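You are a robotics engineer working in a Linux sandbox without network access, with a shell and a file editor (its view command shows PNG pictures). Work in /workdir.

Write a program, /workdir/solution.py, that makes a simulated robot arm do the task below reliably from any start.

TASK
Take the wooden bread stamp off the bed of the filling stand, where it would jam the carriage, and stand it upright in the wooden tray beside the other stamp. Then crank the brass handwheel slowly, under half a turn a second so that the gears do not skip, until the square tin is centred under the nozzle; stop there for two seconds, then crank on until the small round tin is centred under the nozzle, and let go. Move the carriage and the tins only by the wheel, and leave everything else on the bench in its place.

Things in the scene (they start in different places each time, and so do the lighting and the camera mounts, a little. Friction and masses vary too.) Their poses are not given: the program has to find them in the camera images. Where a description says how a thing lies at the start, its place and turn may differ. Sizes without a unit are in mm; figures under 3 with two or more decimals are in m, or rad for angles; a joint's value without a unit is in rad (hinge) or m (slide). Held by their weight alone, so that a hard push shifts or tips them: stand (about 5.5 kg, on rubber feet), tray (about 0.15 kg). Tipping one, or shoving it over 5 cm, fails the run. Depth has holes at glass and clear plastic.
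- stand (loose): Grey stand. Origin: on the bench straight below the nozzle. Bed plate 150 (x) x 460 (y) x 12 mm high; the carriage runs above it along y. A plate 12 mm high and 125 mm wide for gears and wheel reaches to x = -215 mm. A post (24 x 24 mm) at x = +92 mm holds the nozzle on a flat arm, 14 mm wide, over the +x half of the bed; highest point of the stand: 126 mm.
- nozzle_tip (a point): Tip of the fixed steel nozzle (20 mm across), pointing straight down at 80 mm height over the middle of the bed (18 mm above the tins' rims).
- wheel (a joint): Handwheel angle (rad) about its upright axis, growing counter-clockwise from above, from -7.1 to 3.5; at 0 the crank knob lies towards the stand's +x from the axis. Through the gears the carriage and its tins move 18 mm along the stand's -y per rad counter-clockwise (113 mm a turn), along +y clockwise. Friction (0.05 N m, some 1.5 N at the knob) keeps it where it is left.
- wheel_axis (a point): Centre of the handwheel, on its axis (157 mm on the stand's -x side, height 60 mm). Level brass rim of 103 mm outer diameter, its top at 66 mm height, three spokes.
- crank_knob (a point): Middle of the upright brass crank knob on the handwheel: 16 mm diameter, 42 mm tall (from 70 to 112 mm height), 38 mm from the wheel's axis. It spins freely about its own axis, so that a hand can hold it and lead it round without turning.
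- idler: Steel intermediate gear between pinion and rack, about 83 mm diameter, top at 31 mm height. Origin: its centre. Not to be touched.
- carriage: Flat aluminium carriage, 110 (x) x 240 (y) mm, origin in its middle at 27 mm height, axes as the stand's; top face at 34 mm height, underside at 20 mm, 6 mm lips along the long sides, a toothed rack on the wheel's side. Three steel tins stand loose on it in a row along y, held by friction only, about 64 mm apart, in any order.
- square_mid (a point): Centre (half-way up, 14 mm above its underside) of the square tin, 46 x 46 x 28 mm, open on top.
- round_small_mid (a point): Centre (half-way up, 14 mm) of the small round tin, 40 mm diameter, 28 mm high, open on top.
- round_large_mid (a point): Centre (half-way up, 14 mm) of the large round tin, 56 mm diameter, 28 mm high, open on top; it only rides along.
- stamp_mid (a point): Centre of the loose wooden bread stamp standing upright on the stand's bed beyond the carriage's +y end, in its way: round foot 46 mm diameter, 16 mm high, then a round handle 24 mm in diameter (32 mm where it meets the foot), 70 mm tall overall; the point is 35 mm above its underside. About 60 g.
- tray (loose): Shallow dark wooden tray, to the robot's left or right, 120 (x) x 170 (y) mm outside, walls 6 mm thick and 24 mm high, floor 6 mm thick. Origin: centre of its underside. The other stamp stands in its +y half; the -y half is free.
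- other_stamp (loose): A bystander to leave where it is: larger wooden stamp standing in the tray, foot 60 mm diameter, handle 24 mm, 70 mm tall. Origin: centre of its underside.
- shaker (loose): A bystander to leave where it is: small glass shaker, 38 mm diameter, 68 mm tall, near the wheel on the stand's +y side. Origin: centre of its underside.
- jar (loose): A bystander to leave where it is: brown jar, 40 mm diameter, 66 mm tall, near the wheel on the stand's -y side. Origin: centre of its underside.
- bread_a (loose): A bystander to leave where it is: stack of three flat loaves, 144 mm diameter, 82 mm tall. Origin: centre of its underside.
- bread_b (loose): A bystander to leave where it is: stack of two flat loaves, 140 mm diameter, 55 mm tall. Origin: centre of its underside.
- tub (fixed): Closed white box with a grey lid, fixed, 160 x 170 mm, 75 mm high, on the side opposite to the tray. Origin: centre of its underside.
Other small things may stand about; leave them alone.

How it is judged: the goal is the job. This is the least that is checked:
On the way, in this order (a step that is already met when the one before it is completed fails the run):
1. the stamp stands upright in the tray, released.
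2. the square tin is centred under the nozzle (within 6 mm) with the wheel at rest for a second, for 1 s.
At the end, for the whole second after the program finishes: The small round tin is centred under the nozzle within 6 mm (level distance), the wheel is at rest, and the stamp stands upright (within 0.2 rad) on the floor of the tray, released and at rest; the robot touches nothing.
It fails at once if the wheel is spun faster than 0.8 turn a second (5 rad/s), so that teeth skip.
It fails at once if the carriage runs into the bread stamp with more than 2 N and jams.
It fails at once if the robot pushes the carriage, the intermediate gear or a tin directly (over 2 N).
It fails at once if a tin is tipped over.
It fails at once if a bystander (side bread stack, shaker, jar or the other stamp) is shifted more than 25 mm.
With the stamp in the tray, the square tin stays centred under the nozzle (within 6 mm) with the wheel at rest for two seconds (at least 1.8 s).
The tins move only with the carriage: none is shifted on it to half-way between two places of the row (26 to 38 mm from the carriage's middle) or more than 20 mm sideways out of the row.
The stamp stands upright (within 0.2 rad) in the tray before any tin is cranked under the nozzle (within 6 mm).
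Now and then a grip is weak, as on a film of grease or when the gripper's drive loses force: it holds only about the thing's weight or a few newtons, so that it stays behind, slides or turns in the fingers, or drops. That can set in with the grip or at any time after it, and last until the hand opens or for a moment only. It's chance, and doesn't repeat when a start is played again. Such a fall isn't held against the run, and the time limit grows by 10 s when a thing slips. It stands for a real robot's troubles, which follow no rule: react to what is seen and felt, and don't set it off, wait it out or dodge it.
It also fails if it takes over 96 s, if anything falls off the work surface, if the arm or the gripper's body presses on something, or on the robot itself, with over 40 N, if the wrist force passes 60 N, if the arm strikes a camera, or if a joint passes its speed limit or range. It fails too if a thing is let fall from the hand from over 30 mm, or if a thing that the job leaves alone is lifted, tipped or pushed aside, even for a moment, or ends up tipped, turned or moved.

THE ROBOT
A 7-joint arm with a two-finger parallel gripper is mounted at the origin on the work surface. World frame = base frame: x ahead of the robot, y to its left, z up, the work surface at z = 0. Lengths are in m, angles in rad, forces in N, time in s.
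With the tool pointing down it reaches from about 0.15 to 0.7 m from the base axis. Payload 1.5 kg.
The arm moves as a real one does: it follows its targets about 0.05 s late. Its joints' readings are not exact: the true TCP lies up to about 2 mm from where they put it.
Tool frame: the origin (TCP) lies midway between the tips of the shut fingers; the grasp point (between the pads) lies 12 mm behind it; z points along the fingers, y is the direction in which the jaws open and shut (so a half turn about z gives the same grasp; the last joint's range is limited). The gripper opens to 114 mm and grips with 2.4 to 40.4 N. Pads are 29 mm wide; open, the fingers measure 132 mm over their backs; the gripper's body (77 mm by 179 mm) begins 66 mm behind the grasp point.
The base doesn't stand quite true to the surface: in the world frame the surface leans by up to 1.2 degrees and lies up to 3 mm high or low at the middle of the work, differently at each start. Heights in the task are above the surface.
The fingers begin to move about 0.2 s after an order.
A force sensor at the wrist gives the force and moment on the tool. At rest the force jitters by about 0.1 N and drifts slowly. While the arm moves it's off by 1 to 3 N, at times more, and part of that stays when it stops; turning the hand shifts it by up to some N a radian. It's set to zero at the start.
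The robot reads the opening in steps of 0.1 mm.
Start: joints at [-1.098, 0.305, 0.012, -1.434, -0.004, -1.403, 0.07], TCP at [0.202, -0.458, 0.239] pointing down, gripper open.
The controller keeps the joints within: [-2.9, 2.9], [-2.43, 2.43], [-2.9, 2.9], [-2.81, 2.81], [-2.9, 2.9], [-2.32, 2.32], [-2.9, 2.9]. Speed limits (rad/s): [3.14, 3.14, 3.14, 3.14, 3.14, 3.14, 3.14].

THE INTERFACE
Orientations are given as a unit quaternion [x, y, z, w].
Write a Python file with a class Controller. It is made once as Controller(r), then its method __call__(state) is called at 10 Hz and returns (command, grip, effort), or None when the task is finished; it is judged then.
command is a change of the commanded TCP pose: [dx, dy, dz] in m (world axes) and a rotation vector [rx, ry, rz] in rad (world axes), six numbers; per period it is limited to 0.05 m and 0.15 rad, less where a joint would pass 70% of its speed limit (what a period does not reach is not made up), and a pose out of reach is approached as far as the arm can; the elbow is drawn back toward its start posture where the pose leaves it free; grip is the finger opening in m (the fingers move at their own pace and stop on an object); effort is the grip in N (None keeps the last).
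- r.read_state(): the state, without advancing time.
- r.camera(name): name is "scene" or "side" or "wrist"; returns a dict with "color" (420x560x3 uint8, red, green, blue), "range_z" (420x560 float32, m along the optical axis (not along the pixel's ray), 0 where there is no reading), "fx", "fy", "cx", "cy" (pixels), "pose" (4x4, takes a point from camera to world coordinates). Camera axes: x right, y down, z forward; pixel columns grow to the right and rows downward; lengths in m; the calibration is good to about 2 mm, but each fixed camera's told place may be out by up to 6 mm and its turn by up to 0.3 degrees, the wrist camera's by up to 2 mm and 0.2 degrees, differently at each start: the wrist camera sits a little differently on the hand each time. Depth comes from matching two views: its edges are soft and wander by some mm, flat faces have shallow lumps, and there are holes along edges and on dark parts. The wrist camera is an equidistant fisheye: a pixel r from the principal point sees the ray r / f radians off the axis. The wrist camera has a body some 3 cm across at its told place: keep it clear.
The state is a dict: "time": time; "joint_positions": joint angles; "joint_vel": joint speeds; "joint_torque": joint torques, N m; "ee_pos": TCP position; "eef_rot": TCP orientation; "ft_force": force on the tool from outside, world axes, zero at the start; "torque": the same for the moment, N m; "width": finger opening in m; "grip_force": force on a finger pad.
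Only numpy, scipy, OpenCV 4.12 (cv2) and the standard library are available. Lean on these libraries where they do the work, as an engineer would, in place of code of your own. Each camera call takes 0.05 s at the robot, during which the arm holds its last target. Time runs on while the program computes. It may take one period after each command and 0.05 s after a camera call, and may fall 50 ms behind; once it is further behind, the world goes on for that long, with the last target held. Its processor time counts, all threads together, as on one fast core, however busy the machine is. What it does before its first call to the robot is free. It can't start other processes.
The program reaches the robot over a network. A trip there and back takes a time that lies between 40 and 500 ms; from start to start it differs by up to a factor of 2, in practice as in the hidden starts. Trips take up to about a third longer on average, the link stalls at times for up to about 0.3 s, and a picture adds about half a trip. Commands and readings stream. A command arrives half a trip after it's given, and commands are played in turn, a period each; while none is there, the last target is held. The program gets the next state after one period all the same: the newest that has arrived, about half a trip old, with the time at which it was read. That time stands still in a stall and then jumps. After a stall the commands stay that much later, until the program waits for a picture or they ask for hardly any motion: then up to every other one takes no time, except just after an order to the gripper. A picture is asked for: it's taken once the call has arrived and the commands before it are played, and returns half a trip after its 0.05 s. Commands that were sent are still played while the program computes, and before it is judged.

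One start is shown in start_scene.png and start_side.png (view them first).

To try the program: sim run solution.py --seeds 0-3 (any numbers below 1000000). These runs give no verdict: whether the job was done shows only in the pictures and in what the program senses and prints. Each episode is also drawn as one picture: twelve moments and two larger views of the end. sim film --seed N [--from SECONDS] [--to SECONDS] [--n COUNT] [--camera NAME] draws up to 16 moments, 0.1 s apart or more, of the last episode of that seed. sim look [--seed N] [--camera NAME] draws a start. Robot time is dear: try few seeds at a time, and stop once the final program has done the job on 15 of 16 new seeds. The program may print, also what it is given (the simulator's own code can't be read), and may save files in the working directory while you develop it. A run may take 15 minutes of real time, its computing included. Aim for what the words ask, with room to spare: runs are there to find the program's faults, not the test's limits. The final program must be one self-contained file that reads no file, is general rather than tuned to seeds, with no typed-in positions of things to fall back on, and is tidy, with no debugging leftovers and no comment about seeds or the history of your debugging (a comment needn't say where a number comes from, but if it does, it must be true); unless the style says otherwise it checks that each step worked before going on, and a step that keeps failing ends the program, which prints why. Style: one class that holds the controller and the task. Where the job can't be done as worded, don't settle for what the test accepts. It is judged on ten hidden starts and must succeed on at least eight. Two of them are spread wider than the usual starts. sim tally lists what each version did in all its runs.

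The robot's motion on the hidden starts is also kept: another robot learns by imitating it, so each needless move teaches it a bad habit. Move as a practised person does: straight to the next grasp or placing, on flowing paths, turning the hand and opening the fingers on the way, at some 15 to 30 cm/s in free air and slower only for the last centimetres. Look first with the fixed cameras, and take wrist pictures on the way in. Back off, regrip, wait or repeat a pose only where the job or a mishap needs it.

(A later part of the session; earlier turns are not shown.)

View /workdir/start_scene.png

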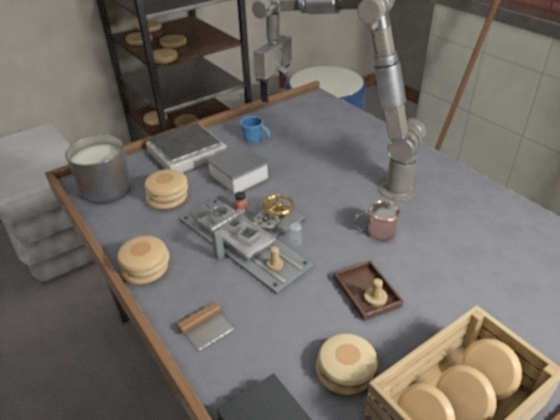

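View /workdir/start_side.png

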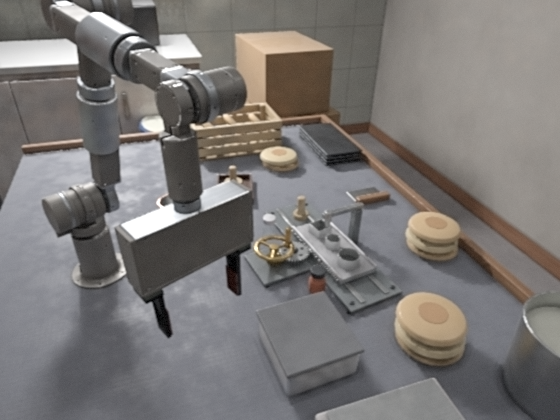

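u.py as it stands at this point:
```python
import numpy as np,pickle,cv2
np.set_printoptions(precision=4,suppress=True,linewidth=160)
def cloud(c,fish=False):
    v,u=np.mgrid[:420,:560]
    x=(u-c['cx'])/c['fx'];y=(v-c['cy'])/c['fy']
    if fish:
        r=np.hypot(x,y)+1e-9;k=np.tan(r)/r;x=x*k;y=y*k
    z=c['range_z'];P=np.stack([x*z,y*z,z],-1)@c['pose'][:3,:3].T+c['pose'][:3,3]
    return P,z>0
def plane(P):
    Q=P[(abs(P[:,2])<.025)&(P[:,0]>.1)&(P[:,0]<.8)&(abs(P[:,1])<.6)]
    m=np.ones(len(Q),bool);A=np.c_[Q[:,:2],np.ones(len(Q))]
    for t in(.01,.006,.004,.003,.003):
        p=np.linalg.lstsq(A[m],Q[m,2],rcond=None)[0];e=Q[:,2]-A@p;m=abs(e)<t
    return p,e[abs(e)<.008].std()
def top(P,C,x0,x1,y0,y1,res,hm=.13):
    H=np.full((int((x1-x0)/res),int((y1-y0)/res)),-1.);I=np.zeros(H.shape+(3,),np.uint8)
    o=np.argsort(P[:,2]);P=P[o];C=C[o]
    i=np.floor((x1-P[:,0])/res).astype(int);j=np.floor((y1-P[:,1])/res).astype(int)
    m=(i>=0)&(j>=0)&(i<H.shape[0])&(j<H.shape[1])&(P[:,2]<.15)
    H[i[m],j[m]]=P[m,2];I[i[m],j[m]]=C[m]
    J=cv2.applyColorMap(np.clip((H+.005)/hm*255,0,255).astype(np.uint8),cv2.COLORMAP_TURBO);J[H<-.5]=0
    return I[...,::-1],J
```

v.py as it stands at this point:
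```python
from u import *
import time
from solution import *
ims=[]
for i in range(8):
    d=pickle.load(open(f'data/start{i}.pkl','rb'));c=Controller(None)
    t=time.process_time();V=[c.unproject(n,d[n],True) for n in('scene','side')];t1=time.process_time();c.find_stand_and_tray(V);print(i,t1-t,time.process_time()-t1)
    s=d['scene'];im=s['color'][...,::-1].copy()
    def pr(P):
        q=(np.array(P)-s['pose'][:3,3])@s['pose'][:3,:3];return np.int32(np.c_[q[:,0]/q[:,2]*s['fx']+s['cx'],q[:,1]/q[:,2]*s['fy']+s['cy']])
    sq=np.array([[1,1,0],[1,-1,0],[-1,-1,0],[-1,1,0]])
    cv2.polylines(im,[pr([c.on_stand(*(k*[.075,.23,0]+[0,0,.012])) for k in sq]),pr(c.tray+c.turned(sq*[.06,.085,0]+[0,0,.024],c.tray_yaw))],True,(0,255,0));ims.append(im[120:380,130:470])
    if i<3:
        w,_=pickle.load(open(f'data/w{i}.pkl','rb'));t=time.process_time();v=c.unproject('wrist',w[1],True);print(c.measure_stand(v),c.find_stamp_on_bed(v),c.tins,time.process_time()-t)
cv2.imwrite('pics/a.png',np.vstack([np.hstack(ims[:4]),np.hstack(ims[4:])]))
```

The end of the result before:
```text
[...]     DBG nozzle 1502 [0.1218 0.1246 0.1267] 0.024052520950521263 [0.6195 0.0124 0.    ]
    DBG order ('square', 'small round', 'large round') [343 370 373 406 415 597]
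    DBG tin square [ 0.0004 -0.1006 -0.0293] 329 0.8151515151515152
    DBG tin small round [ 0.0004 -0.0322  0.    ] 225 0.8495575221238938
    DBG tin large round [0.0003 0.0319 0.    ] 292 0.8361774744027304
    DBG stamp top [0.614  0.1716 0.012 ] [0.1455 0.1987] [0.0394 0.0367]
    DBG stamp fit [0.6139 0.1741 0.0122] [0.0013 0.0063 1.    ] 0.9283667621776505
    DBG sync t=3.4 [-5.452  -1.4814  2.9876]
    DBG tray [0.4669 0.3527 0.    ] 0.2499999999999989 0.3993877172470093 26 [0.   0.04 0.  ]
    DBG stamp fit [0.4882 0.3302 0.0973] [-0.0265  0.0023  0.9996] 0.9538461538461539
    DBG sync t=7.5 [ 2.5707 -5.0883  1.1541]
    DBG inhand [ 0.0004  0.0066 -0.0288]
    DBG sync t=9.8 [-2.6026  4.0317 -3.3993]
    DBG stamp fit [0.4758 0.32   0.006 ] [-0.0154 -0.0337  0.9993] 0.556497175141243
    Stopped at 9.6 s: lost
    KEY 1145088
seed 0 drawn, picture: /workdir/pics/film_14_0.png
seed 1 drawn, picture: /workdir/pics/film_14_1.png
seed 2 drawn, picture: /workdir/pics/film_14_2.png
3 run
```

View /workdir/pics/film_14_0.png

```bash
cd /workdir; cat > lg.py <<'E'
from u import *
import sys
np.set_printoptions(precision=1,formatter={'float':lambda x:'%6.1f'%x})
pics,log=pickle.load(open(f'data/run{sys.argv[1]}.pkl','rb'))
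a,b=map(float,sys.argv[2:4]);k=int(sys.argv[4]) if len(sys.argv)>4 else 1
for st,pos,tcp,g,ax,an in log[::k]:
    if a<=st['time']<=b: print('%.2f'%st['time'],pos*1e3,tcp*1e3,st['ft_force'],'%.0f %.1f %.1f'%(g*1e3,st['width']*1e3,st['grip_force']),ax[:2]*1e3,'%.2f'%(an or 0))
E
cat > pv.py <<'E'
from u import *
import sys
ims=[]
for s in sys.argv[1:]:
    pics,log=pickle.load(open(f'data/run{s}.pkl','rb'))
    for n,c,st,_ in pics[2:]:
        im=c['color'][...,::-1].copy();cv2.putText(im,'%s t=%.1f'%(s,st['time']),(5,410),0,.7,(0,255,0),2);ims.append(im)
while len(ims)%3: ims.append(0*ims[0])
cv2.imwrite('pics/a.png',np.vstack([np.hstack(ims[i:i+3]) for i in range(0,len(ims),3)]))
E
python3 lg.py 0 2 26; python3 pv.py 0 2
```

View /workdir/pics/a.png

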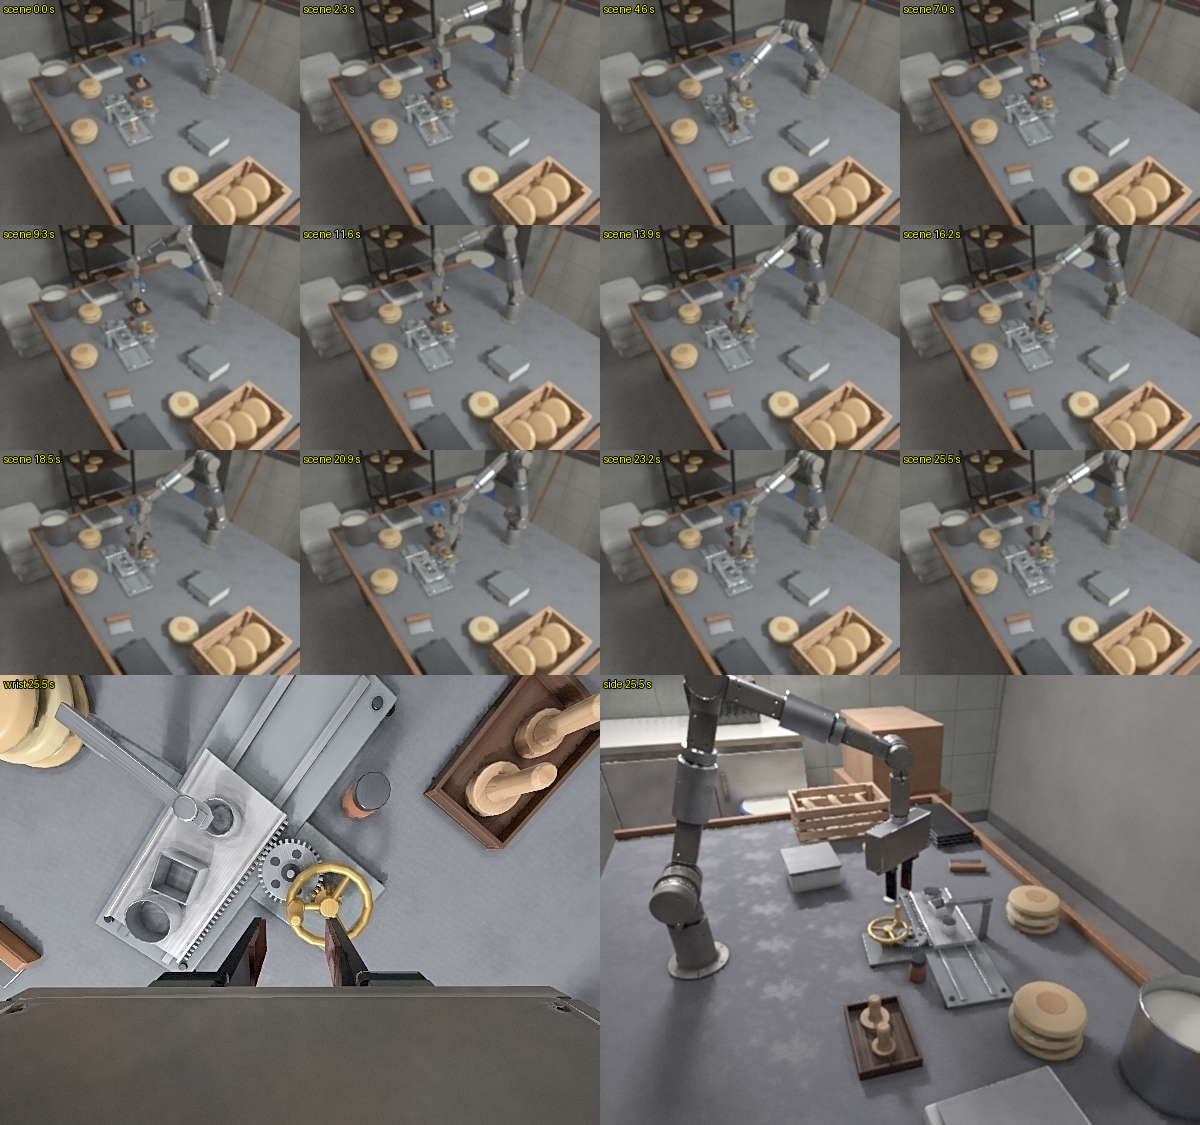

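```text
2.04 [ 442.2 -181.5  214.0] [ 392.6 -233.8  222.8] [   0.9    0.3   -0.3] 114 114.0 0.0 [ 442.9 -102.3] 0.00
2.14 [ 460.6 -160.6  211.7] [ 409.0 -212.2  219.8] [  -2.0    1.1    0.3] 114 114.0 0.0 [ 442.9 -102.3] 0.00
2.23 [ 478.9 -139.7  209.5] [ 425.7 -193.2  217.8] [  -0.7    0.5    0.5] 114 114.0 0.0 [ 442.9 -102.3] 0.00
2.34 [ 494.9 -121.5  207.5] [ 446.0 -170.9  215.4] [  -0.1    0.8   -0.1] 114 114.0 0.0 [ 442.9 -102.3] 0.00
2.44 [ 506.4 -108.5  206.1] [ 464.7 -150.4  213.3] [  -0.5    0.9   -1.2] 114 114.0 0.0 [ 442.9 -102.3] 0.00
2.54 [ 513.2 -100.7  205.3] [ 483.0 -130.3  211.1] [  -2.0   -0.3    0.1] 114 114.0 0.0 [ 442.9 -102.3] 0.00
2.63 [ 515.5  -98.1  205.0] [ 496.3 -114.1  209.4] [  -0.1    0.6   -0.3] 114 114.0 0.0 [ 442.9 -102.3] 0.00
2.73 [ 514.1  -96.7  201.8] [ 512.0  -99.0  202.5] [   0.6    1.2   -1.2] 52 114.0 0.0 [ 443.8 -101.1] 0.48
3.10 [ 520.0  -90.1  199.7] [ 511.3 -101.4  202.2] [  -0.4   -0.0    0.1] 52 114.0 0.0 [ 443.8 -101.1] 0.48
3.21 [ 530.0  -78.9  196.2] [ 511.4 -102.6  201.8] [  -0.8   -0.5   -0.1] 52 114.0 0.0 [ 443.8 -101.1] 0.48
3.30 [ 544.0  -63.2  191.2] [ 514.0  -98.7  200.4] [  -1.2   -1.0   -0.4] 52 114.0 0.0 [ 443.8 -101.1] 0.48
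3.41 [ 560.9  -44.3  185.3] [ 524.1  -87.1  197.3] [  -1.7   -0.8    0.6] 52 107.0 0.0 [ 443.8 -101.1] 0.48
3.50 [ 578.0  -25.2  179.3] [ 535.8  -74.1  193.4] [   0.1   -0.1   -0.7] 52 97.2 0.0 [ 443.8 -101.1] 0.48
3.61 [ 595.0   -6.1  173.1] [ 552.6  -55.7  187.4] [  -1.2    0.2   -1.6] 52 85.0 0.0 [ 443.8 -101.1] 0.48
3.71 [ 611.1   11.9  163.1] [ 569.8  -36.3  181.1] [  -0.7   -1.3    0.2] 52 73.7 0.0 [ 443.8 -101.1] 0.48
3.81 [ 618.1   19.8  139.9] [ 587.5  -16.0  175.0] [   0.1   -0.5   -0.5] 52 62.4 0.0 [ 443.8 -101.1] 0.48
3.88 [ 618.6   20.3  113.7] [ 601.0   -0.2  169.5] [   0.4   -0.5    0.2] 52 54.9 0.0 [ 443.8 -101.1] 0.48
4.00 [ 618.6   20.3   90.6] [ 617.1   23.6  152.7] [  -1.4    2.5   -0.3] 52 52.2 0.0 [ 443.8 -101.1] 0.48
4.11 [ 618.6   20.3   73.6] [ 623.2   27.7  127.0] [   1.0   -0.1    0.8] 52 52.0 0.0 [ 443.8 -101.1] 0.48
4.21 [ 618.6   20.3   61.9] [ 621.1   24.9  102.0] [   0.4   -0.4    0.4] 52 52.0 0.0 [ 443.8 -101.1] 0.48
4.31 [ 618.6   20.3   53.9] [ 620.5   22.4   81.8] [  -0.6   -0.0   -0.7] 52 52.0 0.0 [ 443.8 -101.1] 0.48
4.41 [ 618.6   20.3   48.6] [ 620.9   21.8   67.6] [  -1.2    0.6   -0.1] 52 52.0 0.0 [ 443.8 -101.1] 0.48
4.49 [ 618.6   20.3   46.2] [ 620.9   22.5   59.0] [  -0.4    0.5   -0.6] 52 52.0 0.0 [ 443.8 -101.1] 0.48
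4.60 [ 618.6   20.3   46.2] [ 620.5   24.4   51.2] [  -0.4    0.8   -0.3] 0 52.0 0.0 [ 443.8 -101.1] 0.48
4.71 [ 618.6   20.3   46.2] [ 620.4   22.1   46.9] [  -0.6   -0.5    0.2] 0 52.0 0.0 [ 443.8 -101.1] 0.48
4.81 [ 618.6   20.3   46.2] [ 619.7   20.8   45.7] [  -0.7   -0.3   -0.2] 0 52.0 0.0 [ 443.8 -101.1] 0.48
4.90 [ 618.6   20.3   46.2] [ 619.2   20.2   45.7] [  -0.5   -0.1   -0.0] 0 52.0 0.0 [ 443.8 -101.1] 0.48
5.01 [ 618.6   20.3   46.2] [ 618.6   19.9   45.2] [  -0.5   -0.2   -0.2] 0 45.0 0.0 [ 443.8 -101.1] 0.48
5.11 [ 618.6   20.3   46.2] [ 618.0   19.8   44.8] [  -0.8   -0.1   -0.2] 0 34.3 0.0 [ 443.8 -101.1] 0.48
5.21 [ 618.6   20.3   50.2] [ 617.4   19.7   44.5] [  -0.8   -0.4   -0.0] 0 23.7 20.2 [ 443.8 -101.1] 0.48
5.31 [ 618.6   20.3   59.6] [ 617.6   19.7   44.5] [  -0.5   -0.2   -0.6] 0 23.6 20.0 [ 443.8 -101.1] 0.48
5.41 [ 618.6   20.3   76.3] [ 617.5   19.7   45.8] [  -0.9    0.3   -0.7] 0 23.6 20.0 [ 443.8 -101.1] 0.48
5.50 [ 618.6   20.3   99.7] [ 616.8   19.7   49.1] [  -1.3   -0.4   -1.4] 0 23.6 20.0 [ 443.8 -101.1] 0.48
5.61 [ 618.6   20.3  127.0] [ 616.9   19.7   62.8] [  -0.6    0.4   -0.7] 0 23.6 20.0 [ 443.8 -101.1] 0.48
5.70 [ 618.5   20.1  154.4] [ 617.5   19.7   81.6] [  -0.6   -0.5   -0.3] 0 23.6 20.0 [ 443.8 -101.1] 0.48
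5.81 [ 614.6   14.3  180.3] [ 618.1   19.7  109.6] [   0.2   -0.6   -0.1] 0 24.0 4.6 [ 443.8 -101.1] 0.48
5.91 [ 600.2   -7.1  187.3] [ 618.6   19.6  137.6] [   0.4   -0.8   -0.0] 0 23.6 20.0 [ 443.8 -101.1] 0.48
5.99 [ 585.0  -29.9  188.0] [ 617.5   19.1  159.9] [   1.2    1.2    0.2] 0 23.6 20.0 [ 443.8 -101.1] 0.48
6.10 [ 569.8  -52.6  188.1] [ 611.4   10.5  182.0] [   1.3    3.1    1.3] 0 23.6 20.0 [ 443.8 -101.1] 0.48
6.21 [ 554.6  -75.3  188.1] [ 595.1  -17.5  187.6] [  -1.4   -1.0    0.5] 0 23.6 20.0 [ 443.8 -101.1] 0.48
6.30 [ 539.4  -98.1  188.1] [ 580.1  -39.8  187.6] [  -1.9   -1.5   -0.4] 0 23.6 20.0 [ 443.8 -101.1] 0.48
6.41 [ 524.2 -120.8  188.1] [ 564.5  -64.4  187.5] [  -0.8   -0.2   -0.6] 0 23.6 20.0 [ 443.8 -101.1] 0.48
6.50 [ 509.0 -143.5  188.1] [ 551.6  -84.1  187.6] [  -1.9   -0.6   -1.1] 0 23.6 20.0 [ 443.8 -101.1] 0.48
6.61 [ 493.8 -166.3  188.1] [ 535.3 -107.2  187.6] [  -1.1   -0.1   -0.5] 0 23.6 20.0 [ 443.8 -101.1] 0.48
6.71 [ 478.5 -189.0  188.1] [ 520.0 -130.7  187.8] [   1.0   -0.0    0.8] 0 23.6 20.0 [ 443.8 -101.1] 0.48
6.81 [ 463.3 -211.8  188.1] [ 505.0 -153.5  187.8] [   0.0   -0.9   -0.6] 0 23.6 20.0 [ 443.8 -101.1] 0.48
6.92 [ 448.1 -234.5  188.1] [ 488.5 -178.3  187.9] [  -1.8    0.3    0.6] 0 23.6 20.0 [ 443.8 -101.1] 0.48
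7.00 [ 432.9 -257.2  188.1] [ 476.0 -197.3  187.9] [  -0.4    0.1    0.1] 0 23.6 20.0 [ 443.8 -101.1] 0.48
7.10 [ 417.7 -280.0  188.1] [ 460.7 -220.2  188.0] [  -0.0    0.5    0.6] 0 23.6 20.0 [ 443.8 -101.1] 0.48
7.21 [ 402.5 -302.7  188.1] [ 444.4 -245.0  188.0] [  -0.7    0.4   -0.0] 0 23.6 20.0 [ 443.8 -101.1] 0.48
7.31 [ 387.2 -325.4  188.1] [ 429.1 -267.8  188.1] [  -0.1    0.6   -0.5] 0 23.6 20.0 [ 443.8 -101.1] 0.48
7.41 [ 372.0 -348.2  188.0] [ 413.3 -290.3  188.8] [  -1.0    1.3   -0.2] 0 23.6 20.0 [ 443.8 -101.1] 0.48
7.50 [ 356.8 -370.9  187.3] [ 398.1 -310.4  189.1] [  -0.8    0.5   -0.2] 0 23.6 20.0 [ 443.8 -101.1] 0.48
7.61 [ 343.3 -391.2  178.1] [ 381.3 -334.7  189.2] [  -0.6    0.1   -1.3] 0 23.6 20.0 [ 443.8 -101.1] 0.48
7.71 [ 341.8 -393.3  155.1] [ 366.5 -357.7  189.0] [  -0.7    1.2   -0.5] 0 23.6 20.0 [ 443.8 -101.1] 0.48
7.81 [ 341.8 -393.3  138.4] [ 351.9 -380.5  185.3] [   0.5    0.6   -0.1] 0 23.6 20.0 [ 443.8 -101.1] 0.48
7.90 [ 341.8 -393.3  128.4] [ 338.2 -400.1  174.0] [  -1.2   -1.2    1.6] 0 23.6 20.0 [ 443.8 -101.1] 0.48
8.01 [ 341.8 -393.3  125.0] [ 340.8 -396.5  150.9] [  -0.1    0.1   -1.7] 0 23.6 20.0 [ 443.8 -101.1] 0.48
8.10 [ 341.6 -395.9  123.0] [ 341.9 -395.9  125.9] [  -1.1   -0.5   -0.5] 0 23.6 20.0 [ 443.8 -101.1] 0.48
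8.48 [ 340.7 -395.8  114.3] [ 342.7 -394.8  125.3] [  -0.4   -0.1    0.0] 0 23.6 20.0 [ 443.8 -101.1] 0.48
8.57 [ 339.0 -395.6   99.9] [ 343.8 -393.1  123.0] [   0.2    0.3   -0.8] 0 23.6 20.0 [ 443.8 -101.1] 0.48
8.68 [ 337.0 -395.3   80.2] [ 342.6 -393.4  115.9] [  -0.0   -0.7   -0.8] 0 23.6 20.0 [ 443.8 -101.1] 0.48
8.78 [ 336.4 -395.2   63.6] [ 340.5 -393.3  102.8] [   1.2   -0.1   -0.4] 0 23.6 20.0 [ 443.8 -101.1] 0.48
8.87 [ 336.4 -395.2   52.0] [ 338.7 -393.7   86.4] [  -0.9   -0.2   -1.4] 0 23.6 20.0 [ 443.8 -101.1] 0.48
8.98 [ 336.4 -395.2   43.9] [ 335.3 -391.6   66.7] [  -1.0    0.0    0.3] 0 23.6 20.0 [ 443.8 -101.1] 0.48
9.07 [ 336.4 -395.2   38.3] [ 335.9 -392.3   54.2] [  -0.6   -0.4   -0.1] 0 23.6 20.0 [ 443.8 -101.1] 0.48
9.15 [ 336.4 -395.2   35.6] [ 336.7 -393.0   47.4] [   0.2    0.0   -0.2] 0 23.6 20.0 [ 443.8 -101.1] 0.48
9.28 [ 336.4 -395.2   35.6] [ 336.7 -393.1   40.2] [   1.0    0.2   12.5] 52 23.6 20.0 [ 443.8 -101.1] 0.48
9.38 [ 336.4 -395.2   35.6] [ 336.7 -393.1   40.1] [  -1.7    3.7   19.7] 52 23.6 20.0 [ 443.8 -101.1] 0.48
9.45 [ 336.4 -395.2   35.6] [ 336.7 -393.1   40.0] [  -2.4    4.7   22.9] 52 23.6 20.0 [ 443.8 -101.1] 0.48
9.57 [ 336.4 -395.2   35.6] [ 336.7 -393.2   40.0] [  -2.6    5.1   24.5] 52 23.6 20.0 [ 443.8 -101.1] 0.48
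9.68 [ 336.4 -395.2   38.7] [ 336.5 -393.0   35.3] [   0.0   -0.7    0.9] 52 30.5 0.0 [ 443.8 -101.1] 0.48
9.78 [ 336.4 -395.2   48.0] [ 336.7 -392.9   34.1] [  -0.3    0.2   -0.0] 52 41.3 0.0 [ 443.8 -101.1] 0.48
9.87 [ 336.4 -395.2   63.6] [ 336.5 -393.1   34.0] [  -0.6    0.0    0.2] 52 49.9 0.0 [ 443.8 -101.1] 0.48
9.96 [ 336.4 -395.2   85.3] [ 334.0 -390.6   35.7] [  -1.1    0.3   -1.8] 52 51.7 0.0 [ 443.8 -101.1] 0.48
10.07 [ 336.4 -395.2  107.0] [ 333.0 -389.8   48.7] [  -0.3    1.0   -1.3] 52 51.9 0.0 [ 443.8 -101.1] 0.48
10.18 [ 336.4 -395.2  122.6] [ 335.0 -391.8   69.3] [  -0.8    1.0   -0.2] 52 52.0 0.0 [ 443.8 -101.1] 0.48
10.27 [ 336.4 -395.2  131.9] [ 335.3 -392.3   89.9] [  -1.4   -0.4   -0.6] 52 52.0 0.0 [ 443.8 -101.1] 0.48
10.38 [ 336.4 -395.2  135.0] [ 335.7 -392.9  111.0] [  -0.1   -0.7   -0.4] 52 52.0 0.0 [ 443.8 -101.1] 0.48
10.47 [ 336.0 -392.9  135.4] [ 336.0 -392.9  132.0] [   0.1    0.2    0.4] 46 52.0 0.0 [ 443.8 -101.1] 0.48
10.77 [ 338.5 -387.5  141.1] [ 336.0 -392.8  132.1] [  -0.4   -0.0    0.1] 46 52.0 0.0 [ 443.8 -101.1] 0.48
10.86 [ 345.4 -372.4  141.8] [ 335.9 -392.6  133.6] [  -0.7   -0.0   -0.4] 46 52.0 0.0 [ 443.8 -101.1] 0.48
10.97 [ 355.1 -351.3  142.0] [ 335.4 -391.5  139.6] [  -0.4   -0.3   -0.1] 46 51.8 0.0 [ 443.8 -101.1] 0.48
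11.05 [ 366.4 -326.6  142.0] [ 336.5 -389.0  144.3] [   0.4   -1.9    0.5] 46 47.7 0.0 [ 443.8 -101.1] 0.48
11.18 [ 377.7 -301.8  142.0] [ 349.9 -364.0  145.7] [  -3.4   -0.6   -0.2] 46 46.1 0.0 [ 443.8 -101.1] 0.48
11.27 [ 389.0 -277.0  142.0] [ 364.0 -339.6  145.5] [   0.3    0.2    0.7] 46 46.0 0.0 [ 443.8 -101.1] 0.48
11.38 [ 400.4 -252.2  142.0] [ 377.1 -310.0  145.7] [  -0.7   -0.8   -0.2] 46 46.0 0.0 [ 443.8 -101.1] 0.48
11.47 [ 411.7 -227.4  142.0] [ 387.8 -287.1  145.7] [   0.1   -0.2   -2.4] 46 46.0 0.0 [ 443.8 -101.1] 0.48
11.57 [ 423.0 -202.6  142.0] [ 399.2 -262.1  145.8] [  -0.2   -0.0    0.3] 46 46.0 0.0 [ 443.8 -101.1] 0.48
11.67 [ 434.4 -177.8  142.0] [ 409.6 -239.2  145.8] [  -0.3   -1.0    0.8] 46 46.0 0.0 [ 443.8 -101.1] 0.48
11.78 [ 445.7 -153.0  142.0] [ 421.9 -212.3  145.8] [  -0.5   -1.1    0.8] 46 46.0 0.0 [ 443.8 -101.1] 0.48
11.88 [ 457.0 -128.2  141.9] [ 433.1 -187.3  145.8] [  -1.2   -1.3   -0.3] 46 46.0 0.0 [ 443.8 -101.1] 0.48
11.98 [ 468.3 -103.4  141.0] [ 444.5 -160.0  145.4] [   0.4   -0.3    0.1] 46 46.0 0.0 [ 443.8 -101.1] 0.48
12.06 [ 476.9  -84.7  129.8] [ 451.8 -141.0  145.6] [  -0.3    1.0   -1.2] 46 46.0 0.0 [ 443.8 -101.1] 0.48
12.17 [ 477.5  -83.4  111.4] [ 462.8 -114.0  146.2] [  -0.2   -0.3   -1.1] 46 46.0 0.0 [ 443.8 -101.1] 0.48
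12.28 [ 477.5  -83.4   98.7] [ 474.7  -90.0  140.2] [  -0.4    1.8   -0.4] 46 46.0 0.0 [ 443.8 -101.1] 0.48
12.38 [ 477.5  -83.4   90.1] [ 482.7  -80.5  126.0] [   1.0    1.1   -0.4] 46 46.0 0.0 [ 443.8 -101.1] 0.48
12.47 [ 477.5  -83.4   84.5] [ 479.0  -81.2  110.2] [  -1.8    0.5    0.5] 46 46.0 0.0 [ 443.8 -101.1] 0.48
12.57 [ 477.5  -83.4   82.0] [ 480.4  -81.4   99.5] [   0.1    1.4    0.1] 46 46.0 0.0 [ 443.8 -101.1] 0.48
12.68 [ 477.5  -83.4   82.0] [ 480.3  -82.6   91.2] [  -0.4   -0.2   -0.2] 0 46.0 0.0 [ 443.8 -101.1] 0.48
12.76 [ 477.5  -83.4   82.0] [ 479.2  -83.1   86.7] [  -0.4    0.2    0.1] 0 46.0 0.0 [ 443.8 -101.1] 0.48
12.87 [ 477.5  -83.4   82.0] [ 478.4  -83.5   84.4] [  -0.2    0.0    0.0] 0 46.0 0.0 [ 443.8 -101.1] 0.48
12.97 [ 477.5  -83.4   82.0] [ 478.3  -83.7   84.1] [   0.1   -0.1    0.3] 0 46.0 0.0 [ 443.8 -101.1] 0.48
13.06 [ 477.5  -83.4   82.0] [ 478.2  -83.8   83.8] [   0.1    0.0    0.1] 0 39.9 0.0 [ 443.8 -101.1] 0.48
13.18 [ 477.5  -83.4   82.0] [ 478.1  -83.8   83.6] [  -0.0    0.1    0.2] 0 27.3 0.0 [ 443.8 -101.1] 0.48
13.28 [ 477.5  -83.4   82.0] [ 478.8  -83.4   83.4] [  -0.0    2.1   -0.8] 0 16.1 0.4 [ 443.8 -101.1] 0.48
13.38 [ 477.8  -84.1   82.0] [ 478.8  -83.4   83.4] [   0.1    0.5    0.5] 0 15.6 15.0 [ 443.8 -101.1] 0.46
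13.47 [ 478.7  -85.9   82.0] [ 478.8  -83.4   83.4] [   0.2    0.5    0.9] 0 15.6 15.0 [ 443.8 -101.1] 0.41
13.57 [ 479.9  -89.1   82.0] [ 478.7  -83.4   83.4] [   0.9    0.9    2.4] 0 15.6 15.0 [ 443.8 -101.1] 0.32
13.65 [ 481.2  -93.8   82.0] [ 478.7  -83.5   83.3] [   1.0    1.4    3.7] 0 15.6 15.0 [ 443.9 -101.1] 0.19
13.78 [ 481.9  -99.9   82.0] [ 479.3  -84.5   83.3] [   0.0    2.6    5.4] 0 15.6 15.0 [ 443.9 -101.0] 0.03
13.86 [ 481.4 -107.1   82.0] [ 480.9  -88.1   83.3] [   0.3    2.8    4.5] 0 15.6 15.0 [ 443.9 -101.0] -0.16
13.97 [ 479.6 -114.1   82.0] [ 482.9  -94.9   83.4] [   0.9    2.8    5.1] 0 15.6 15.0 [ 443.9 -101.0] -0.35
14.07 [ 476.6 -120.6   82.0] [ 483.6 -101.9   83.4] [   2.8    3.0    3.7] 0 15.6 15.0 [ 444.0 -101.0] -0.54
14.18 [ 472.4 -126.4   82.0] [ 482.5 -110.9   83.5] [   3.2    1.8    2.7] 0 15.6 15.0 [ 444.1 -101.1] -0.73
14.27 [ 468.0 -130.7   82.0] [ 480.0 -118.1   83.5] [   2.6    0.2    1.1] 0 15.6 15.0 [ 444.2 -101.1] -0.89
14.38 [ 464.0 -133.5   82.0] [ 475.7 -125.1   83.3] [   1.3    0.8    8.1] 0 15.6 15.0 [ 444.2 -101.1] -1.02
14.46 [ 461.0 -135.1   82.0] [ 471.8 -129.5   83.3] [   0.6    1.5    8.2] 0 15.6 15.0 [ 444.2 -101.1] -1.11
14.57 [ 459.1 -136.0   82.0] [ 466.7 -133.6   83.3] [   0.4    1.7    8.7] 0 15.6 15.0 [ 444.1 -101.1] -1.17
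14.67 [ 458.4 -136.2   82.0] [ 463.4 -135.5   83.3] [   0.4    2.1    8.6] 0 15.6 15.0 [ 444.1 -101.0] -1.18
14.78 [ 458.9 -136.0   82.0] [ 460.7 -136.9   83.3] [   0.6    2.1    8.9] 0 15.6 15.0 [ 444.1 -101.0] -1.17
15.08 [ 460.4 -135.3   82.0] [ 459.0 -137.5   83.3] [   0.5    2.1    8.5] 0 15.6 15.0 [ 444.1 -101.0] -1.13
15.18 [ 462.7 -134.1   82.0] [ 459.0 -137.5   83.3] [   0.6    2.0    8.6] 0 15.6 15.0 [ 444.1 -100.9] -1.06
15.28 [ 465.0 -132.7   82.0] [ 459.0 -137.5   83.3] [   0.6    2.0    8.3] 0 15.6 15.0 [ 444.1 -100.9] -0.99
15.37 [ 466.3 -131.8   82.0] [ 459.1 -137.5   83.4] [   0.1    1.2    5.3] 0 15.6 15.0 [ 444.1 -100.9] -0.95
15.48 [ 466.7 -131.4   82.0] [ 459.1 -137.4   83.4] [  -0.8   -0.2    5.0] 0 15.6 15.0 [ 444.1 -100.9] -0.93
15.58 [ 467.2 -131.0   82.0] [ 459.2 -137.4   83.4] [  -1.6   -0.0    5.8] 0 15.6 15.0 [ 444.1 -100.9] -0.92
15.86 [ 468.8 -129.8   82.0] [ 460.1 -137.0   83.4] [  -1.2    0.2    5.4] 0 15.6 15.0 [ 444.1 -100.9] -0.86
15.97 [ 471.0 -127.7   82.0] [ 460.2 -137.0   83.4] [  -1.5    0.4    5.5] 0 15.6 15.1 [ 444.1 -100.9] -0.78
16.06 [ 472.4 -126.2   82.0] [ 460.7 -136.8   83.4] [  -1.6    0.3    5.9] 0 15.6 15.1 [ 444.1 -100.9] -0.73
16.16 [ 472.8 -125.7   82.0] [ 462.3 -136.0   83.4] [  -2.1   -0.1    5.7] 0 15.6 15.1 [ 444.1 -100.9] -0.71
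16.26 [ 472.8 -125.7   82.0] [ 464.8 -134.7   83.4] [  -1.1   -0.7    4.9] 0 15.6 15.1 [ 444.1 -100.9] -0.71
16.62 [ 472.8 -125.7   82.0] [ 471.3 -129.9   83.4] [  -0.8   -1.5    3.7] 0 15.6 15.0 [ 444.1 -100.9] -0.71
16.73 [ 472.8 -125.7   82.0] [ 472.9 -128.4   83.4] [  -0.6   -1.1    3.8] 0 15.6 15.0 [ 444.1 -100.9] -0.71
16.82 [ 472.8 -125.7   82.0] [ 473.9 -127.4   83.4] [  -0.2   -1.3    4.2] 0 15.6 15.0 [ 444.1 -100.9] -0.71
16.93 [ 472.8 -125.7   82.0] [ 474.4 -126.9   83.4] [  -0.1   -1.7    4.1] 0 15.6 15.0 [ 444.1 -100.9] -0.71
17.02 [ 472.8 -125.7   82.0] [ 474.5 -126.7   83.4] [   0.1   -2.1    3.7] 0 15.6 15.0 [ 444.1 -100.9] -0.71
17.12 [ 472.8 -125.7   82.0] [ 474.5 -126.6   83.4] [   0.6   -2.3    3.4] 0 15.6 15.0 [ 444.1 -100.9] -0.71
17.22 [ 472.8 -125.7   82.0] [ 474.5 -126.6   83.5] [   1.1   -2.6    2.8] 0 15.6 15.0 [ 444.1 -100.9] -0.71
17.32 [ 472.8 -125.7   82.0] [ 474.5 -126.6   83.5] [   1.6   -2.8    2.5] 0 15.6 15.0 [ 444.1 -100.9] -0.71
17.43 [ 472.8 -125.7   82.0] [ 474.4 -126.6   83.5] [   2.0   -3.1    2.0] 0 15.6 15.0 [ 444.1 -100.9] -0.71
17.52 [ 472.8 -125.7   82.0] [ 474.4 -126.6   83.5] [   2.4   -3.2    1.7] 0 15.6 15.0 [ 444.1 -100.9] -0.71
17.61 [ 472.8 -125.7   82.0] [ 474.4 -126.6   83.5] [   2.7   -3.3    1.4] 0 15.6 15.0 [ 444.1 -100.9] -0.71
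17.73 [ 472.8 -125.7   82.0] [ 474.4 -126.6   83.5] [   3.2   -3.6    1.0] 0 15.6 15.0 [ 444.1 -100.9] -0.71
17.82 [ 472.8 -125.7   82.0] [ 474.4 -126.6   83.5] [   3.5   -3.8    0.8] 0 15.6 15.0 [ 444.1 -100.9] -0.71
17.92 [ 472.8 -125.7   82.0] [ 474.4 -126.6   83.5] [   3.6   -3.7    0.8] 0 15.6 15.0 [ 444.1 -100.9] -0.71
18.02 [ 472.8 -125.7   82.0] [ 474.4 -126.6   83.5] [   3.7   -3.8    0.8] 0 15.6 15.0 [ 444.1 -100.9] -0.71
18.10 [ 472.8 -125.7   82.0] [ 474.4 -126.6   83.5] [   3.7   -3.8    0.6] 0 15.6 15.0 [ 444.1 -100.9] -0.71
18.23 [ 472.8 -125.7   82.0] [ 474.4 -126.6   83.5] [   3.7   -3.9    0.6] 0 15.6 15.0 [ 444.1 -100.9] -0.71
18.30 [ 472.8 -125.7   82.0] [ 474.4 -126.6   83.5] [   3.8   -3.9    0.6] 0 15.6 15.0 [ 444.1 -100.9] -0.71
18.38 [ 472.8 -125.7   82.0] [ 474.4 -126.6   83.5] [   3.7   -3.8    0.6] 0 15.6 15.0 [ 444.1 -100.9] -0.71
18.52 [ 472.8 -125.7   82.0] [ 474.4 -126.6   83.5] [   3.7   -3.9    0.6] 0 15.6 15.0 [ 444.1 -100.9] -0.71
18.62 [ 472.8 -125.7   82.0] [ 474.4 -126.6   83.5] [   3.7   -3.9    0.4] 0 15.6 15.0 [ 444.1 -100.9] -0.71
18.73 [ 472.8 -125.7   82.0] [ 474.4 -126.6   83.5] [   3.7   -3.8    0.5] 0 15.6 15.0 [ 444.1 -100.9] -0.71
18.82 [ 472.8 -125.7   82.0] [ 474.4 -126.6   83.5] [   3.8   -3.9    0.4] 0 15.6 15.0 [ 444.1 -100.9] -0.71
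18.93 [ 472.2 -126.7   82.0] [ 474.4 -126.6   83.5] [   3.7   -3.9    0.4] 0 15.6 15.0 [ 444.2 -101.0] -0.74
19.01 [ 471.0 -128.2   82.0] [ 474.4 -126.6   83.5] [   3.7   -3.9    0.3] 0 15.6 15.0 [ 444.3 -101.1] -0.79
19.12 [ 468.4 -130.8   82.0] [ 474.4 -126.6   83.5] [   3.7   -4.0    0.5] 0 15.6 15.0 [ 444.5 -101.3] -0.89
19.23 [ 464.2 -133.9   82.0] [ 474.4 -126.6   83.5] [   3.7   -3.4    1.0] 0 15.6 15.0 [ 444.6 -101.4] -1.03
19.32 [ 458.2 -137.0   82.0] [ 474.3 -126.6   83.4] [   4.3   -1.8    4.2] 0 15.6 15.0 [ 444.7 -101.5] -1.21
19.43 [ 451.1 -139.1   82.0] [ 472.5 -128.5   83.4] [   5.7   -2.5    4.0] 0 15.6 15.0 [ 444.9 -101.6] -1.41
19.52 [ 443.7 -139.7   82.0] [ 467.2 -133.0   83.4] [   5.4   -3.3    4.3] 0 15.6 15.0 [ 445.0 -101.7] -1.61
19.62 [ 436.2 -138.8   82.0] [ 457.5 -137.8   83.3] [   2.8   -1.8    5.7] 0 15.6 15.0 [ 445.0 -101.8] -1.80
19.70 [ 429.1 -136.4   82.0] [ 451.0 -139.4   83.3] [   2.1   -2.6    5.7] 0 15.6 15.0 [ 445.0 -101.9] -2.00
19.82 [ 422.6 -132.6   82.0] [ 441.9 -139.6   83.3] [   1.3   -2.9    6.4] 0 15.6 15.0 [ 445.0 -101.9] -2.20
19.93 [ 416.9 -127.6   82.0] [ 433.5 -137.8   83.2] [   0.9   -2.2    6.8] 0 15.6 15.0 [ 445.0 -101.9] -2.40
20.02 [ 412.4 -121.5   82.0] [ 426.5 -134.6   83.2] [   1.1   -2.1    6.3] 0 15.6 15.0 [ 445.0 -101.9] -2.60
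20.11 [ 409.2 -114.7   82.0] [ 421.2 -130.9   83.1] [   1.5   -2.6    6.3] 0 15.6 15.0 [ 445.0 -101.9] -2.80
20.23 [ 407.4 -107.4   82.0] [ 415.1 -124.5   83.1] [   0.2   -1.8    6.2] 0 15.6 15.0 [ 445.0 -101.9] -3.00
20.32 [ 407.0  -99.8   82.0] [ 411.1 -117.9   83.0] [   1.1   -1.6    5.9] 0 15.6 15.0 [ 445.0 -101.9] -3.20
20.43 [ 408.2  -92.4   82.0] [ 408.6 -110.9   83.0] [   1.0   -1.5    5.9] 0 15.6 15.0 [ 445.0 -101.9] -3.40
20.52 [ 410.8  -85.3   82.0] [ 407.6 -103.6   83.0] [   0.8   -2.6    5.7] 0 15.6 15.0 [ 445.0 -101.9] -3.60
20.62 [ 414.8  -78.9   82.0] [ 407.8  -97.0   83.0] [   1.5   -2.1    5.1] 0 15.6 15.0 [ 445.0 -101.9] -3.79
20.73 [ 420.0  -73.4   82.0] [ 409.4  -90.0   83.0] [   0.9   -2.2    4.7] 0 15.6 15.0 [ 445.1 -102.0] -3.99
20.82 [ 426.3  -69.0   82.0] [ 411.3  -85.3   83.0] [   1.4   -3.8    1.9] 0 15.6 15.0 [ 445.1 -102.0] -4.19
20.92 [ 433.2  -66.0   82.0] [ 415.2  -79.0   83.1] [   0.9   -3.9    0.8] 0 15.6 15.0 [ 445.2 -102.0] -4.39
21.02 [ 440.6  -64.4   82.0] [ 421.1  -72.8   83.1] [  -0.2   -3.2    2.2] 0 15.6 15.0 [ 445.2 -102.1] -4.59
21.12 [ 448.2  -64.2   82.0] [ 427.2  -68.7   83.1] [  -0.4   -2.6    3.3] 0 15.6 15.0 [ 445.3 -102.1] -4.79
21.23 [ 454.9  -65.4   82.0] [ 433.7  -65.8   83.1] [   0.0   -3.2    3.0] 0 15.6 15.0 [ 445.3 -102.2] -4.97
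21.32 [ 459.8  -67.1   82.0] [ 440.6  -64.3   83.1] [  -2.4   -1.6    4.0] 0 15.6 15.0 [ 445.3 -102.2] -5.11
21.43 [ 463.2  -68.7   82.0] [ 449.7  -64.2   83.1] [  -1.8   -1.7    3.8] 0 15.6 15.0 [ 445.3 -102.2] -5.20
21.52 [ 464.9  -69.7   82.0] [ 456.2  -65.4   83.2] [  -2.9   -1.9    4.1] 0 15.6 15.0 [ 445.3 -102.3] -5.25
21.62 [ 465.8  -70.4   82.0] [ 460.8  -67.1   83.2] [  -2.3   -2.0    4.4] 0 15.6 15.0 [ 445.2 -102.3] -5.28
21.71 [ 466.4  -70.8   82.0] [ 463.4  -68.3   83.2] [  -2.7   -2.0    4.1] 0 15.6 15.0 [ 445.2 -102.4] -5.30
22.03 [ 468.1  -72.1   82.0] [ 466.0  -69.8   83.2] [  -2.5   -1.3    4.5] 0 15.6 15.0 [ 445.2 -102.4] -5.36
22.13 [ 470.8  -74.4   82.0] [ 466.2  -70.0   83.2] [  -2.9   -1.3    4.4] 0 15.6 15.0 [ 445.2 -102.5] -5.45
22.15 [ 474.0  -77.7   82.0] [ 466.4  -70.1   83.2] [  -2.8   -1.3    4.2] 0 15.6 15.0 [ 445.1 -102.5] -5.57
22.15 [ 476.1  -80.6   82.0] [ 466.4  -70.1   83.2] [  -2.8   -1.3    4.2] 0 15.6 15.0 [ 445.1 -102.5] -5.67
22.43 [ 477.3  -82.4   82.0] [ 468.8  -71.8   83.3] [  -2.4   -1.0    3.4] 0 15.6 15.0 [ 445.1 -102.6] -5.72
22.53 [ 477.6  -83.0   82.0] [ 470.5  -73.1   83.2] [  -3.6   -0.7    4.9] 0 15.6 15.0 [ 445.1 -102.6] -5.74
22.62 [ 477.6  -83.0   82.0] [ 473.7  -76.2   83.3] [  -3.9   -0.9    4.8] 46 15.6 15.0 [ 445.1 -102.6] -5.74
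23.09 [ 477.6  -83.0   82.0] [ 478.2  -82.2   83.3] [  -3.4   -0.4    5.2] 46 15.6 15.0 [ 445.1 -102.6] -5.74
23.21 [ 477.6  -83.0   82.0] [ 478.2  -82.2   83.3] [  -3.4   -0.4    5.2] 46 15.6 15.0 [ 445.1 -102.6] -5.74
23.30 [ 477.6  -83.0   82.0] [ 478.2  -82.2   83.3] [  -3.4   -0.3    3.9] 46 16.0 1.9 [ 445.1 -102.6] -5.74
23.40 [ 477.6  -83.0   84.7] [ 480.3  -79.1   82.4] [  -0.0    1.6   -0.1] 46 24.3 0.0 [ 445.1 -102.6] -5.74
23.48 [ 477.6  -83.0   92.6] [ 480.5  -77.4   82.3] [   0.2    1.9    0.2] 46 33.4 0.0 [ 445.1 -102.6] -5.74
23.60 [ 477.6  -83.0  105.9] [ 479.7  -80.6   83.0] [   0.3   -0.1   -0.2] 46 44.2 0.0 [ 445.1 -102.6] -5.74
23.70 [ 477.6  -83.0  123.1] [ 478.4  -81.1   86.8] [  -1.2    0.3   -0.5] 46 45.8 0.0 [ 445.1 -102.6] -5.74
23.80 [ 477.6  -83.0  136.4] [ 478.5  -81.0   98.0] [   0.7    1.2   -0.6] 46 46.0 0.0 [ 445.1 -102.6] -5.74
23.90 [ 477.6  -83.0  144.3] [ 479.2  -81.7  114.0] [   0.4    0.5   -0.4] 46 46.0 0.0 [ 445.1 -102.6] -5.74
23.98 [ 477.6  -83.0  147.0] [ 479.7  -82.1  127.8] [   0.5   -0.3    0.9] 46 46.0 0.0 [ 445.1 -102.6] -5.74
24.06 [ 477.6  -83.0  147.0] [ 479.7  -82.3  137.2] [  -0.6    0.6   -0.0] 46 46.0 0.0 [ 445.1 -102.6] -5.74
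```

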